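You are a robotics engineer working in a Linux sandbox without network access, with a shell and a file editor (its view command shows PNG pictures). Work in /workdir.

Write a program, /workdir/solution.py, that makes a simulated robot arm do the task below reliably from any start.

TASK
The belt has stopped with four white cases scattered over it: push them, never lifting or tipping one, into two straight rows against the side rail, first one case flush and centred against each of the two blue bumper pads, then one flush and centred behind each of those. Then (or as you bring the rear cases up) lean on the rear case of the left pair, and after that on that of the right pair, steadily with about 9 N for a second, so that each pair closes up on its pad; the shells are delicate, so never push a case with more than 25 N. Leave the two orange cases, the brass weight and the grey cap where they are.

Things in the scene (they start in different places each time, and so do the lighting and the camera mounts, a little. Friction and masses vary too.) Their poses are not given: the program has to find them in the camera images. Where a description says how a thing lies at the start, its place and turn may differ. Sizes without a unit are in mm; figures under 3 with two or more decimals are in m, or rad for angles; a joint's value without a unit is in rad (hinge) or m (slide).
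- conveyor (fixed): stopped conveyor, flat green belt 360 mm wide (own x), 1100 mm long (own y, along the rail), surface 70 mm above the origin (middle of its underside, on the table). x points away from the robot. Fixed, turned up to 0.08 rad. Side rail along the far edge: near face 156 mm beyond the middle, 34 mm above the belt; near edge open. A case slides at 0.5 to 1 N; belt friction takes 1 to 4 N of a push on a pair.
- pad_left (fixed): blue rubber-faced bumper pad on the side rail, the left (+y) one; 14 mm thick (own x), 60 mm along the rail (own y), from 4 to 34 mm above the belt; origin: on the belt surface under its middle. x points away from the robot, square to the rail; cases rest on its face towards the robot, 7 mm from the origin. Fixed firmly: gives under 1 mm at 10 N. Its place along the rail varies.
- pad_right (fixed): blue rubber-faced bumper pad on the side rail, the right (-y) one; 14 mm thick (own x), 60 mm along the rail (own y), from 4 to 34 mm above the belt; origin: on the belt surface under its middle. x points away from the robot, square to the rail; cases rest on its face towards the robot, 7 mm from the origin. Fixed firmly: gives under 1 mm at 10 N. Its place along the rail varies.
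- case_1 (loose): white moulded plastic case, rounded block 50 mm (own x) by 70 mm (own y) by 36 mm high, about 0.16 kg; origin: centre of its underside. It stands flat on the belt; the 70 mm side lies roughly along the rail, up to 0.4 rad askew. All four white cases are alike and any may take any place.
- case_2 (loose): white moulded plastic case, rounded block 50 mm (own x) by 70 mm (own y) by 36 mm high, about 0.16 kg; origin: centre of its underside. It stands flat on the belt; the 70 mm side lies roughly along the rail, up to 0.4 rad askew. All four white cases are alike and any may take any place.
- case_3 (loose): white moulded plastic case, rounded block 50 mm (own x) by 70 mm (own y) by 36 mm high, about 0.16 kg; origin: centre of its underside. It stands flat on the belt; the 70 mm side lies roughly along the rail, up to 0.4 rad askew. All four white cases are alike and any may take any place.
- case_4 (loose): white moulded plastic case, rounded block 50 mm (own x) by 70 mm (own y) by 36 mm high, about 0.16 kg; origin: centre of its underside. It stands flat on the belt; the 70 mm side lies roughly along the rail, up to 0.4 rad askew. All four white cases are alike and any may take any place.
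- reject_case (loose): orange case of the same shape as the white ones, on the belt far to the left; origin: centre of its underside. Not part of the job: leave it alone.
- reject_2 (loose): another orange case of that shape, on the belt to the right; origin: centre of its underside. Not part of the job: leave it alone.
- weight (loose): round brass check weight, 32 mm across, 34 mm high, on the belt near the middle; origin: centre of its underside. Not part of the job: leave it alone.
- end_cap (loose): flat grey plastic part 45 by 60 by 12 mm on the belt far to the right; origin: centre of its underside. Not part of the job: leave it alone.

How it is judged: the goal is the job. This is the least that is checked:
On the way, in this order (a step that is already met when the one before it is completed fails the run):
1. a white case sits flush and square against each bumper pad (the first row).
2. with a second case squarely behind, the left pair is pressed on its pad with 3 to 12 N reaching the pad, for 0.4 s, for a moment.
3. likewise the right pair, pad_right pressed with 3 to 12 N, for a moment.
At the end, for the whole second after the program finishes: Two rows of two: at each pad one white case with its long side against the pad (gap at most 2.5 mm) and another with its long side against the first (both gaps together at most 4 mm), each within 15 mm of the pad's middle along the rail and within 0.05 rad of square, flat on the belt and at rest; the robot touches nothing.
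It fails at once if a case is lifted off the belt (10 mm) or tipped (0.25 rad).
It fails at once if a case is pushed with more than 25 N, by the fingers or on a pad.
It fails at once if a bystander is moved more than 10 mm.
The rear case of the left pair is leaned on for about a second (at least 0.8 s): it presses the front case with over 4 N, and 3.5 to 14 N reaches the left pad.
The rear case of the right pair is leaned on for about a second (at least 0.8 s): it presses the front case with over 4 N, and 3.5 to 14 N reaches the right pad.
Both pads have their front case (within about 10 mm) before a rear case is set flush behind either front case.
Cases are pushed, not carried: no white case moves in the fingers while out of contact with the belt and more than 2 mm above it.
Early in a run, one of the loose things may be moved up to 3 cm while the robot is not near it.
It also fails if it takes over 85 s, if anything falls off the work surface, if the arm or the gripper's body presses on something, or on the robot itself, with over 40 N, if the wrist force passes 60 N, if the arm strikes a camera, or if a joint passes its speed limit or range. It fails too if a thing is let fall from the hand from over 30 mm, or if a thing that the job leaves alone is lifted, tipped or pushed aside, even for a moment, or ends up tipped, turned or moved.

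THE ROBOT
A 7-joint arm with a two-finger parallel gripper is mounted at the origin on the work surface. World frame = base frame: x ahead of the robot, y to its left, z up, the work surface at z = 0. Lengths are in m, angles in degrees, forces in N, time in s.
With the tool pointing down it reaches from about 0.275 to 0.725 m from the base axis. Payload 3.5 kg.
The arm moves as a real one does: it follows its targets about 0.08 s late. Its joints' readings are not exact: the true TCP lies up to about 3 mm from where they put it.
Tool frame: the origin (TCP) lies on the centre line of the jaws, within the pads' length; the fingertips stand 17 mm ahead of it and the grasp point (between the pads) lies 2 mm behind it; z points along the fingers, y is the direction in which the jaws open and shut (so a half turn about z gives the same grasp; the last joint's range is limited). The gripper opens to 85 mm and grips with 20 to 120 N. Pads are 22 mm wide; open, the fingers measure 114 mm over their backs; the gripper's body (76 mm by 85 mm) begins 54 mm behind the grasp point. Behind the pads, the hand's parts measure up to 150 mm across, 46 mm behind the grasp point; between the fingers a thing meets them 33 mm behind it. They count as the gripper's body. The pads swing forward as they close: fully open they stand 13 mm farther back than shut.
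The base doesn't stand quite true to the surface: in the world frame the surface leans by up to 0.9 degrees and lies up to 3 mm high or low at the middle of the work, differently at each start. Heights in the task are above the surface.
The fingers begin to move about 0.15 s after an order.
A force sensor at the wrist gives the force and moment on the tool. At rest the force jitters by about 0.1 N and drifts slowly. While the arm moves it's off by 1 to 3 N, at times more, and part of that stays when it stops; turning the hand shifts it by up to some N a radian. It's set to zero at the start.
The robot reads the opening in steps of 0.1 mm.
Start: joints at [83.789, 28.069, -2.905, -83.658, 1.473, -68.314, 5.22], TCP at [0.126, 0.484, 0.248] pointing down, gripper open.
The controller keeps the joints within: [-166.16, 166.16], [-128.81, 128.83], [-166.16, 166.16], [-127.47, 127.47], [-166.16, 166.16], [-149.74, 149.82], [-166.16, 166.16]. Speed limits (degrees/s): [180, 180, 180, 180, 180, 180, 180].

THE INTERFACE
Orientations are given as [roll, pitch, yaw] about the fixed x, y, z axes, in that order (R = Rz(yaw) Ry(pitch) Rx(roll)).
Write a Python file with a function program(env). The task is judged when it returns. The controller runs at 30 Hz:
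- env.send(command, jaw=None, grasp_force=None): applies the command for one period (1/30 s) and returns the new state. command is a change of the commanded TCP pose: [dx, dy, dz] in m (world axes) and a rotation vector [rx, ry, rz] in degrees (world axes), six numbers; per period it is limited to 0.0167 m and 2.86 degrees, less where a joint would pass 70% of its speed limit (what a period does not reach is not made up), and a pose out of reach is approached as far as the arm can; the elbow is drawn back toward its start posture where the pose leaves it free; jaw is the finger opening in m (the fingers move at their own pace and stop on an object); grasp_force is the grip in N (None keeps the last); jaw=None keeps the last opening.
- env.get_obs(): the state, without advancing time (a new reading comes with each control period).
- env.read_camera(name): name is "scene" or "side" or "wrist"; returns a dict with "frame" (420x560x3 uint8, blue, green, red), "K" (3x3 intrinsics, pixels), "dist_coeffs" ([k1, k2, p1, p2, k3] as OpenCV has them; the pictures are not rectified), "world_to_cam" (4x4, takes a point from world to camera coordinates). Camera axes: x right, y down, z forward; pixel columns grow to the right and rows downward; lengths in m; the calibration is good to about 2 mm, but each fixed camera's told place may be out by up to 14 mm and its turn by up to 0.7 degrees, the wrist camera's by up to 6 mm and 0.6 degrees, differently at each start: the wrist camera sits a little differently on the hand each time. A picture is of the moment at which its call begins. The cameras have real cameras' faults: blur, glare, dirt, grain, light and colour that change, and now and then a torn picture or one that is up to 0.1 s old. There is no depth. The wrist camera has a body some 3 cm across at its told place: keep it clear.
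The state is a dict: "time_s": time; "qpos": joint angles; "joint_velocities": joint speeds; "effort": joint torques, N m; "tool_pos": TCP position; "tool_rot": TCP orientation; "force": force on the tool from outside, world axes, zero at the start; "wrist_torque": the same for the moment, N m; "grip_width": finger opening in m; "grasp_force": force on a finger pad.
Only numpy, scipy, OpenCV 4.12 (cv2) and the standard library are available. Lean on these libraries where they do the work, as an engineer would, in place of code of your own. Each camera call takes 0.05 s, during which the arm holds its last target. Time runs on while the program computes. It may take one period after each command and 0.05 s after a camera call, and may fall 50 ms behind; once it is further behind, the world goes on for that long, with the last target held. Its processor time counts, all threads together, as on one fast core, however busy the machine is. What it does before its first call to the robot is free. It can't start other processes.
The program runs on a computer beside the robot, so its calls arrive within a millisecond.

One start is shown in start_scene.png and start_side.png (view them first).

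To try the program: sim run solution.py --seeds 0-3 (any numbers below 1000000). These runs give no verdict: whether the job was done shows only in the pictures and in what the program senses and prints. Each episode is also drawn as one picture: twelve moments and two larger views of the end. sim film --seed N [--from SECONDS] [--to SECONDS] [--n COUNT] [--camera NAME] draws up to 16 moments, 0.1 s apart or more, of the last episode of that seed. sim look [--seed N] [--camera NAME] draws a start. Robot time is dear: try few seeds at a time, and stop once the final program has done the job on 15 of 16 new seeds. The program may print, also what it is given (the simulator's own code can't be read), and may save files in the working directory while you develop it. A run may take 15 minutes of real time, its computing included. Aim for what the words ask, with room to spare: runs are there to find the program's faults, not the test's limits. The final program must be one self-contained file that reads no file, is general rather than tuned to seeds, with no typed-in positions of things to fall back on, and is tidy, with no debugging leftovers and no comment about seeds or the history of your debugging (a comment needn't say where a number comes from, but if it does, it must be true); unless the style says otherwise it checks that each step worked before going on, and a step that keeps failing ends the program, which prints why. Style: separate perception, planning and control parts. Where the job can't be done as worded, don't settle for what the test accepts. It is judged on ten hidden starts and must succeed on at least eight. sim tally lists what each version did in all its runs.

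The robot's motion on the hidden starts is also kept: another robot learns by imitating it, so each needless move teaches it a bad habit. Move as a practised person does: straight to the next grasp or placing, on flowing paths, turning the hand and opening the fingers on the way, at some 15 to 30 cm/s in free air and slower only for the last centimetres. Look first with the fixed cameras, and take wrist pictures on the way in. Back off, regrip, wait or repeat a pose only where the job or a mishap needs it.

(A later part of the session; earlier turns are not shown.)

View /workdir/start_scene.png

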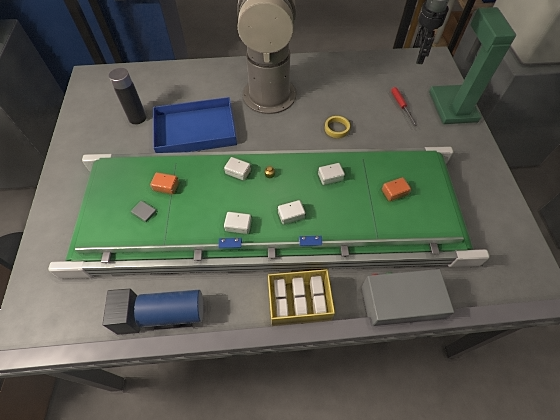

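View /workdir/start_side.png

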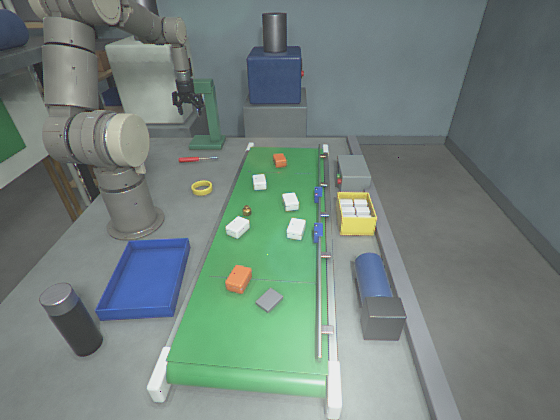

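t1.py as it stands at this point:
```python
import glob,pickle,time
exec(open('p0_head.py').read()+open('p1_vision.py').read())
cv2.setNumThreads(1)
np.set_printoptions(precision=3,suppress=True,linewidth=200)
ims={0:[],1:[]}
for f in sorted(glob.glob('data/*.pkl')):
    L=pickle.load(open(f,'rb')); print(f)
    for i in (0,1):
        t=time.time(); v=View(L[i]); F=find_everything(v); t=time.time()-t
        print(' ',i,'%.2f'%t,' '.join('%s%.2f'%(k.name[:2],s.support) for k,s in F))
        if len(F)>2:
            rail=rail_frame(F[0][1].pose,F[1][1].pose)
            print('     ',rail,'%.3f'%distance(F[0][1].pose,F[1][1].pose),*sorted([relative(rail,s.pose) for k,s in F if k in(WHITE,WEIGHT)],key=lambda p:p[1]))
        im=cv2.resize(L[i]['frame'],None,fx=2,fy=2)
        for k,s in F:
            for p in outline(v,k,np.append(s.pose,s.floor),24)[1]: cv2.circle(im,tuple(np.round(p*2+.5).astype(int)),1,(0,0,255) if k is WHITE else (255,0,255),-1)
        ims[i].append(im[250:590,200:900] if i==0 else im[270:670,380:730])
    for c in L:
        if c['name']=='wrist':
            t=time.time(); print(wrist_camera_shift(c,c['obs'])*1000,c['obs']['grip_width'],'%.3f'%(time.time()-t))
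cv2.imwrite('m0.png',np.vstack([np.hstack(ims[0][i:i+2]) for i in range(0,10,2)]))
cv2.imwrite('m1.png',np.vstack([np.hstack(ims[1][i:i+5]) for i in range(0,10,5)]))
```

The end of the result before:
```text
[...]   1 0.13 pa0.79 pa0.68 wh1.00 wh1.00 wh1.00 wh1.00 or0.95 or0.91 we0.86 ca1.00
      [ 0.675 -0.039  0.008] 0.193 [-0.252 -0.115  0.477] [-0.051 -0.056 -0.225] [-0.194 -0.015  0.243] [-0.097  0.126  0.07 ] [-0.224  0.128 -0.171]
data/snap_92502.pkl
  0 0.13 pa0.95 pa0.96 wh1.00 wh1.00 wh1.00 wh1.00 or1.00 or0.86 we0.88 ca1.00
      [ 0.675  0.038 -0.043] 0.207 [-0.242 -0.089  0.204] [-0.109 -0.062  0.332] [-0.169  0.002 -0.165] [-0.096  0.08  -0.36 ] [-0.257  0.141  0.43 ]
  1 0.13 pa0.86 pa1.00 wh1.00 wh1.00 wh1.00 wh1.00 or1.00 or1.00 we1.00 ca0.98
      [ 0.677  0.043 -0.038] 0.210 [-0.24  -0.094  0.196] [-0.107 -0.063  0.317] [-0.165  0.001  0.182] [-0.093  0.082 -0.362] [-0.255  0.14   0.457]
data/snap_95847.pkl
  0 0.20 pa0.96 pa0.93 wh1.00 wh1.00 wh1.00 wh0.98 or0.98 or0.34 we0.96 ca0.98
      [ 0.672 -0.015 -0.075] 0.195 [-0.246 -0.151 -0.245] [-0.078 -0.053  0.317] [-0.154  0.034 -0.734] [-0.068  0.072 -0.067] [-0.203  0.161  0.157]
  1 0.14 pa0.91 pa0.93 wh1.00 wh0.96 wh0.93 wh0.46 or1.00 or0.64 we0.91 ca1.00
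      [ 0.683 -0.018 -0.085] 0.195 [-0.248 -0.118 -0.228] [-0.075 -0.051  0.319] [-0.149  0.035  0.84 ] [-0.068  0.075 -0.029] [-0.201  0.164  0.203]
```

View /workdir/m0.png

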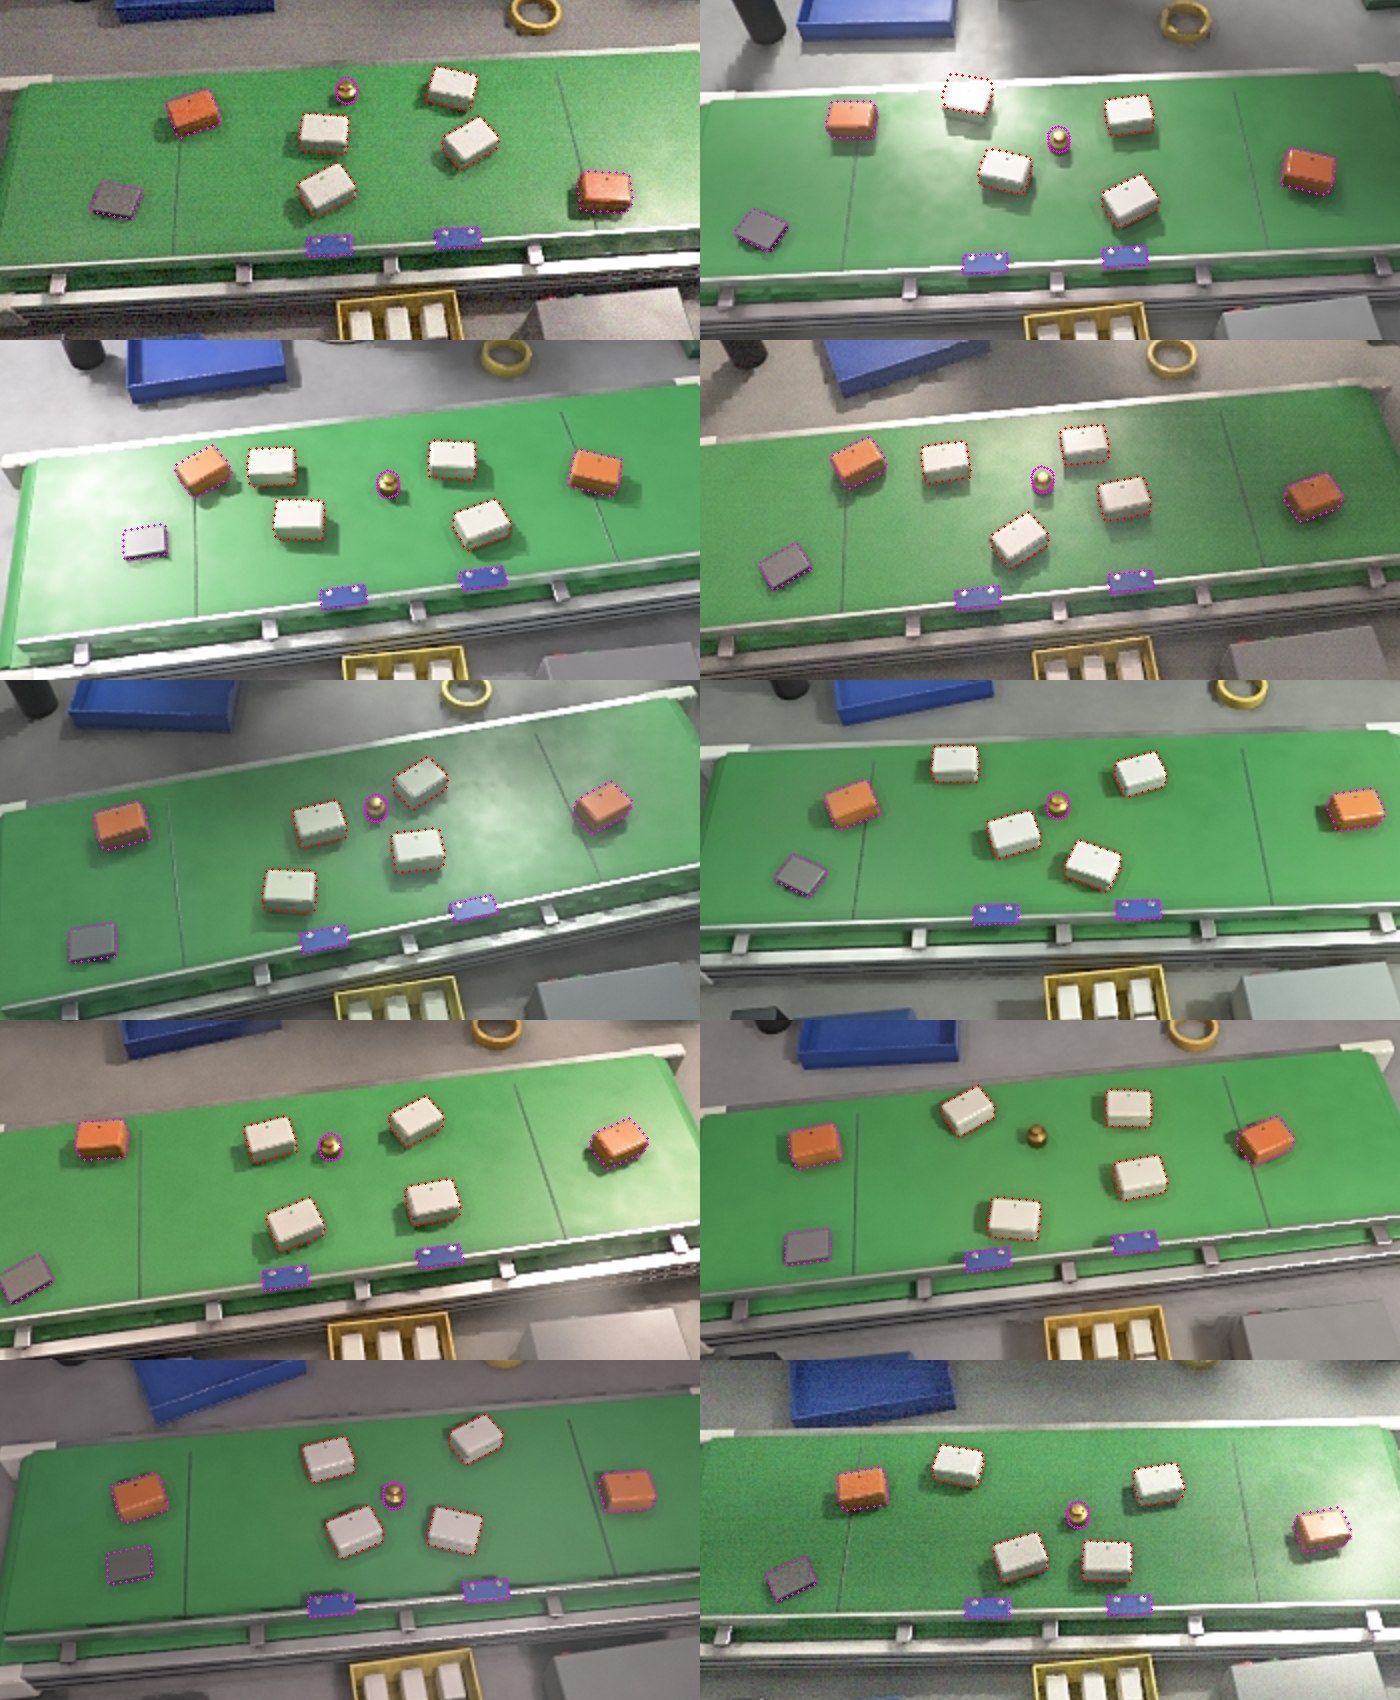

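```bash
cd /workdir; cat > t2.py <<'E'
import glob,pickle,time
exec(open('p0_head.py').read()+open('p1_vision.py').read())
cv2.setNumThreads(1)
np.set_printoptions(precision=1,suppress=True,linewidth=200)
ims=[]
for f in sorted(glob.glob('data/probe*.pkl')):
    L=pickle.load(open(f,'rb')); print(f)
    F=find_everything(View(L[0])); sh=wrist_camera_shift(L[4],L[4]['obs'])
    pics={i:c['frame'].copy() for i,c in enumerate(L)}
    for k,s in F:
        if k not in (WHITE,WEIGHT): continue
        print(k.name,s.pose*1000)
        for i,c in enumerate(L):
            if c['name']!='wrist': continue
            v=View(c,sh)
            if not v.shows(v.project(np.r_[s.pose[:2],.09])): continue
            t=time.time(); w=locate(v,k,s.pose,.07,.032,(0,),.005); t=time.time()-t
            print('   ',i,w.pose*1000,'z%.1f sup%.2f spr%.2f v%.0f  %.3f'%(w.floor*1e3,w.support,w.spread*1e3,abs(c['obs']['joint_velocities']).max(),t))
            for p in outline(v,k,np.append(w.pose,w.floor),40)[1]: cv2.circle(pics[i],tuple(np.round(p).astype(int)),1,(0,0,255),-1)
    ims+=[pics[i] for i in (10,12,20)]
cv2.imwrite('m0.png',np.vstack([np.hstack(ims[i:i+3]) for i in (0,3)]))
ims=[]
for f in sorted(glob.glob('looks/wrist*')):
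    c=dict(L[4]); c['frame']=cv2.imread(f); o=c['obs']; sh=wrist_camera_shift(c,o); print(sh*1000); v=View(c,sh)
    im=cv2.resize(c['frame'],None,fx=2,fy=2)
    for sd in (1,-1):
      for p in [[.011,.0502,.004],[.011,.0427,.004],[-.011,.0427,.004],[-.011,.0427,-.02]]:
        q=v.project(o['tool_pos']+Rotation.from_euler('xyz',o['tool_rot'],degrees=True).apply(np.array(p)*[1,sd,1])); cv2.circle(im,tuple(np.round(q*2+.5).astype(int)),2,(0,0,255),-1)
    ims.append(im[540:760,140:980])
cv2.imwrite('m0.png',np.vstack([cv2.imread('m0.png')]+[np.hstack(ims[i:i+2]) for i in range(0,8,2)]))
E
OMP_NUM_THREADS=1 python3 t2.py
```

View /workdir/m0.png

```text
data/probe_3318.pkl
white case [ 436.2  142.3 -400.7]
    6 [ 441.4  149.4 -371.5] z72.5 sup0.77 spr0.61 v31  0.004
    7 [ 442.6  148.  -374.4] z71.4 sup1.00 spr0.26 v7  0.003
    8 [ 442.5  148.1 -372.2] z70.9 sup1.00 spr0.27 v4  0.004
    9 [ 442.8  147.5 -371. ] z74.5 sup0.95 spr0.21 v23  0.004
    10 [ 442.5  146.  -376.9] z72.6 sup0.88 spr0.35 v32  0.003
    11 [ 441.4  148.  -378.2] z66.4 sup0.57 spr0.61 v10  0.003
    12 [ 441.3  148.1 -371.1] z66.1 sup0.62 spr0.60 v3  0.003
    18 [ 459.9  130.4 -441.5] z87.5 sup0.18 spr0.81 v27  0.003
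    19 [ 441.7  146.4 -335.1] z67.9 sup0.27 spr0.89 v7  0.004
    20 [ 440.7  147.4 -363. ] z67.2 sup0.25 spr0.92 v1  0.003
white case [ 504.7  -63.4 -175.6]
    10 [ 507.   -57.3 -190.7] z70.3 sup0.95 spr0.47 v32  0.004
    11 [ 506.8  -57.9 -189.7] z68.5 sup1.00 spr0.25 v10  0.003
    12 [ 506.8  -57.7 -191.5] z67.9 sup1.00 spr0.25 v3  0.004
    15 [ 506.8  -58.6 -188.8] z66.0 sup1.00 spr0.17 v2  0.005
    16 [ 494.3  -56.  -174.1] z65.2 sup0.50 spr0.43 v2  0.005
    17 [ 506.2  -57.4 -190. ] z63.6 sup0.61 spr0.41 v22  0.004
    18 [ 508.8  -57.1 -188.1] z68.0 sup0.64 spr0.48 v27  0.004
white case [603.  -66.8 452.9]
    16 [605.  -62.6 441.7] z65.8 sup1.00 spr0.14 v2  0.006
    17 [605.1 -61.5 447.6] z68.5 sup0.96 spr0.12 v22  0.006
    18 [604.6 -59.3 445.5] z68.2 sup0.73 spr0.31 v27  0.006
white case [540.8 153.  495. ]
    8 [546.3 157.6 474.4] z70.3 sup0.43 spr0.69 v4  0.006
    9 [546.1 156.4 472.1] z74.0 sup0.45 spr0.40 v23  0.005
    10 [546.1 154.3 466.5] z74.8 sup0.52 spr0.48 v32  0.005
    11 [546.2 155.7 487.9] z70.0 sup0.41 spr0.64 v10  0.005
    12 [546.3 156.3 486.4] z69.4 sup0.46 spr0.60 v3  0.005
    18 [539.2 170.4 484.4] z68.4 sup0.43 spr0.60 v27  0.006
    19 [545.7 157.5 482.4] z66.7 sup0.84 spr0.35 v7  0.005
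    20 [545.5 157.7 484. ] z66.3 sup0.84 spr0.37 v1  0.005
weight [ 422.5  -22.6 -226.9]
    9 [ 427.1  -24.3 -187.6] z53.9 sup0.59 spr2.03 v23  0.005
    10 [427.6 -20.4 -30.7] z55.5 sup0.59 spr1.10 v32  0.004
    11 [ 428.8  -17.6 -141.1] z60.3 sup0.62 spr0.75 v10  0.005
    12 [ 428.9  -17.7 -163.4] z60.8 sup0.64 spr0.75 v3  0.005
    15 [ 423.9  -14.3 -180.5] z54.5 sup0.61 spr1.26 v2  0.005
    16 [ 435.7  -19.6 -205. ] z69.9 sup0.12 spr4.94 v2  0.005
    17 [ 446.5    9.4 -226.9] z70.0 sup0.00 spr28.28 v22  0.005
    18 [ 430.5  -54.6 -226.9] z70.0 sup0.00 spr28.28 v27  0.005
    19 [ 410.4   -7.5 -208.2] z70.3 sup0.20 spr5.03 v7  0.005
    20 [ 423.4    3.  -168. ] z69.9 sup0.11 spr5.76 v1  0.005
data/probe_49850.pkl
white case [601.1 109.4 389.2]
    18 [617.4 106.1 396.3] z71.2 sup0.73 spr0.33 v27  0.007
    19 [618.5 106.9 389. ] z67.9 sup0.91 spr0.13 v7  0.006
    20 [618.5 106.7 388.6] z67.6 sup0.93 spr0.12 v1  0.005
white case [444.1 132.9  22.4]
    6 [466.8 117.3  52.2] z69.8 sup0.30 spr2.63 v31  0.006
    7 [466.3 130.3  42.6] z68.8 sup1.00 spr0.29 v7  0.006
    8 [466.3 131.1  43.4] z70.2 sup0.82 spr0.41 v4  0.006
    9 [466.1 130.2  43.5] z72.1 sup1.00 spr0.20 v23  0.006
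    10 [465.2 129.1  42.5] z72.6 sup0.98 spr0.25 v32  0.006
    11 [463.8 130.   42. ] z68.6 sup1.00 spr0.45 v10  0.006
    12 [463.6 130.5  38.7] z67.7 sup1.00 spr0.45 v3  0.006
    18 [464.3 128.2  46.4] z69.2 sup0.50 spr0.83 v27  0.008
    19 [464.5 103.2   8.8] z66.9 sup0.45 spr0.81 v7  0.008
    20 [464.3 105.3  20. ] z66.4 sup0.43 spr0.81 v1  0.008
white case [ 527.   -68.2 -364.3]
    10 [ 545.9  -70.3 -383.3] z64.5 sup0.52 spr0.91 v32  0.008
    11 [ 545.4  -66.5 -383.4] z69.4 sup0.68 spr0.34 v10  0.008
    12 [ 545.4  -66.1 -383.2] z69.2 sup0.70 spr0.34 v3  0.008
    15 [ 545.   -67.3 -385. ] z69.1 sup0.88 spr0.15 v2  0.008
    16 [ 544.9  -67.9 -383.1] z67.9 sup0.88 spr0.23 v2  0.008
    17 [ 547.3  -67.9 -379. ] z72.1 sup0.66 spr0.29 v22  0.005
    18 [ 546.9  -67.4 -380.3] z70.2 sup0.70 spr0.55 v27  0.003
white case [ 369.2 -118.8 -322.8]
    10 [ 409.6 -127.4 -358.8] z78.5 sup0.46 spr1.00 v32  0.003
    11 [ 339.5  -94.8 -279. ] z71.4 sup0.20 spr1.34 v10  0.003
    12 [ 341.2  -95.4 -276.9] z69.7 sup0.14 spr1.36 v3  0.003
    15 [ 401.1 -117.7 -323.4] z74.2 sup0.34 spr1.34 v2  0.003
weight [ 473.6   18.2 -127.4]
    7 [502.8   5.8 -74.9] z46.8 sup0.86 spr1.20 v7  0.011
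    8 [502.8   6.4 -57.5] z47.6 sup0.82 spr1.22 v4  0.009
    9 [502.2   5.9 -12.1] z44.2 sup0.75 spr1.12 v23  0.009
    10 [499.7  15.2 -62.9] z54.0 sup0.68 spr0.53 v32  0.008
    11 [499.2  17.7 -87.8] z62.8 sup1.00 spr0.15 v10  0.008
    12 [ 499.2   18.  -147.1] z63.0 sup1.00 spr0.15 v3  0.008
    15 [ 495.9   24.8 -101. ] z53.0 sup0.96 spr0.70 v2  0.008
    16 [ 490.1   24.3 -114.1] z53.9 sup1.00 spr0.94 v2  0.003
    17 [ 490.2   21.  -302.8] z53.3 sup0.66 spr0.93 v22  0.003
    18 [ 495.    13.2 -321.5] z59.8 sup0.45 spr1.23 v27  0.003
    19 [493.3  10.9 -44.1] z55.0 sup0.86 spr0.86 v7  0.003
    20 [493.2  10.8 -56.3] z54.9 sup0.95 spr0.85 v1  0.003
[-3.8  5.   0.9]
[1.5 6.7 0.3]
[2.  3.5 2. ]
[ 1.2  5.2 -2.9]
[ 0.6  7.  -5.2]
[ 0.   1.2 -4.4]
[-1.8  7.6 -2.3]
[ 3.2  1.8 -0.6]
```

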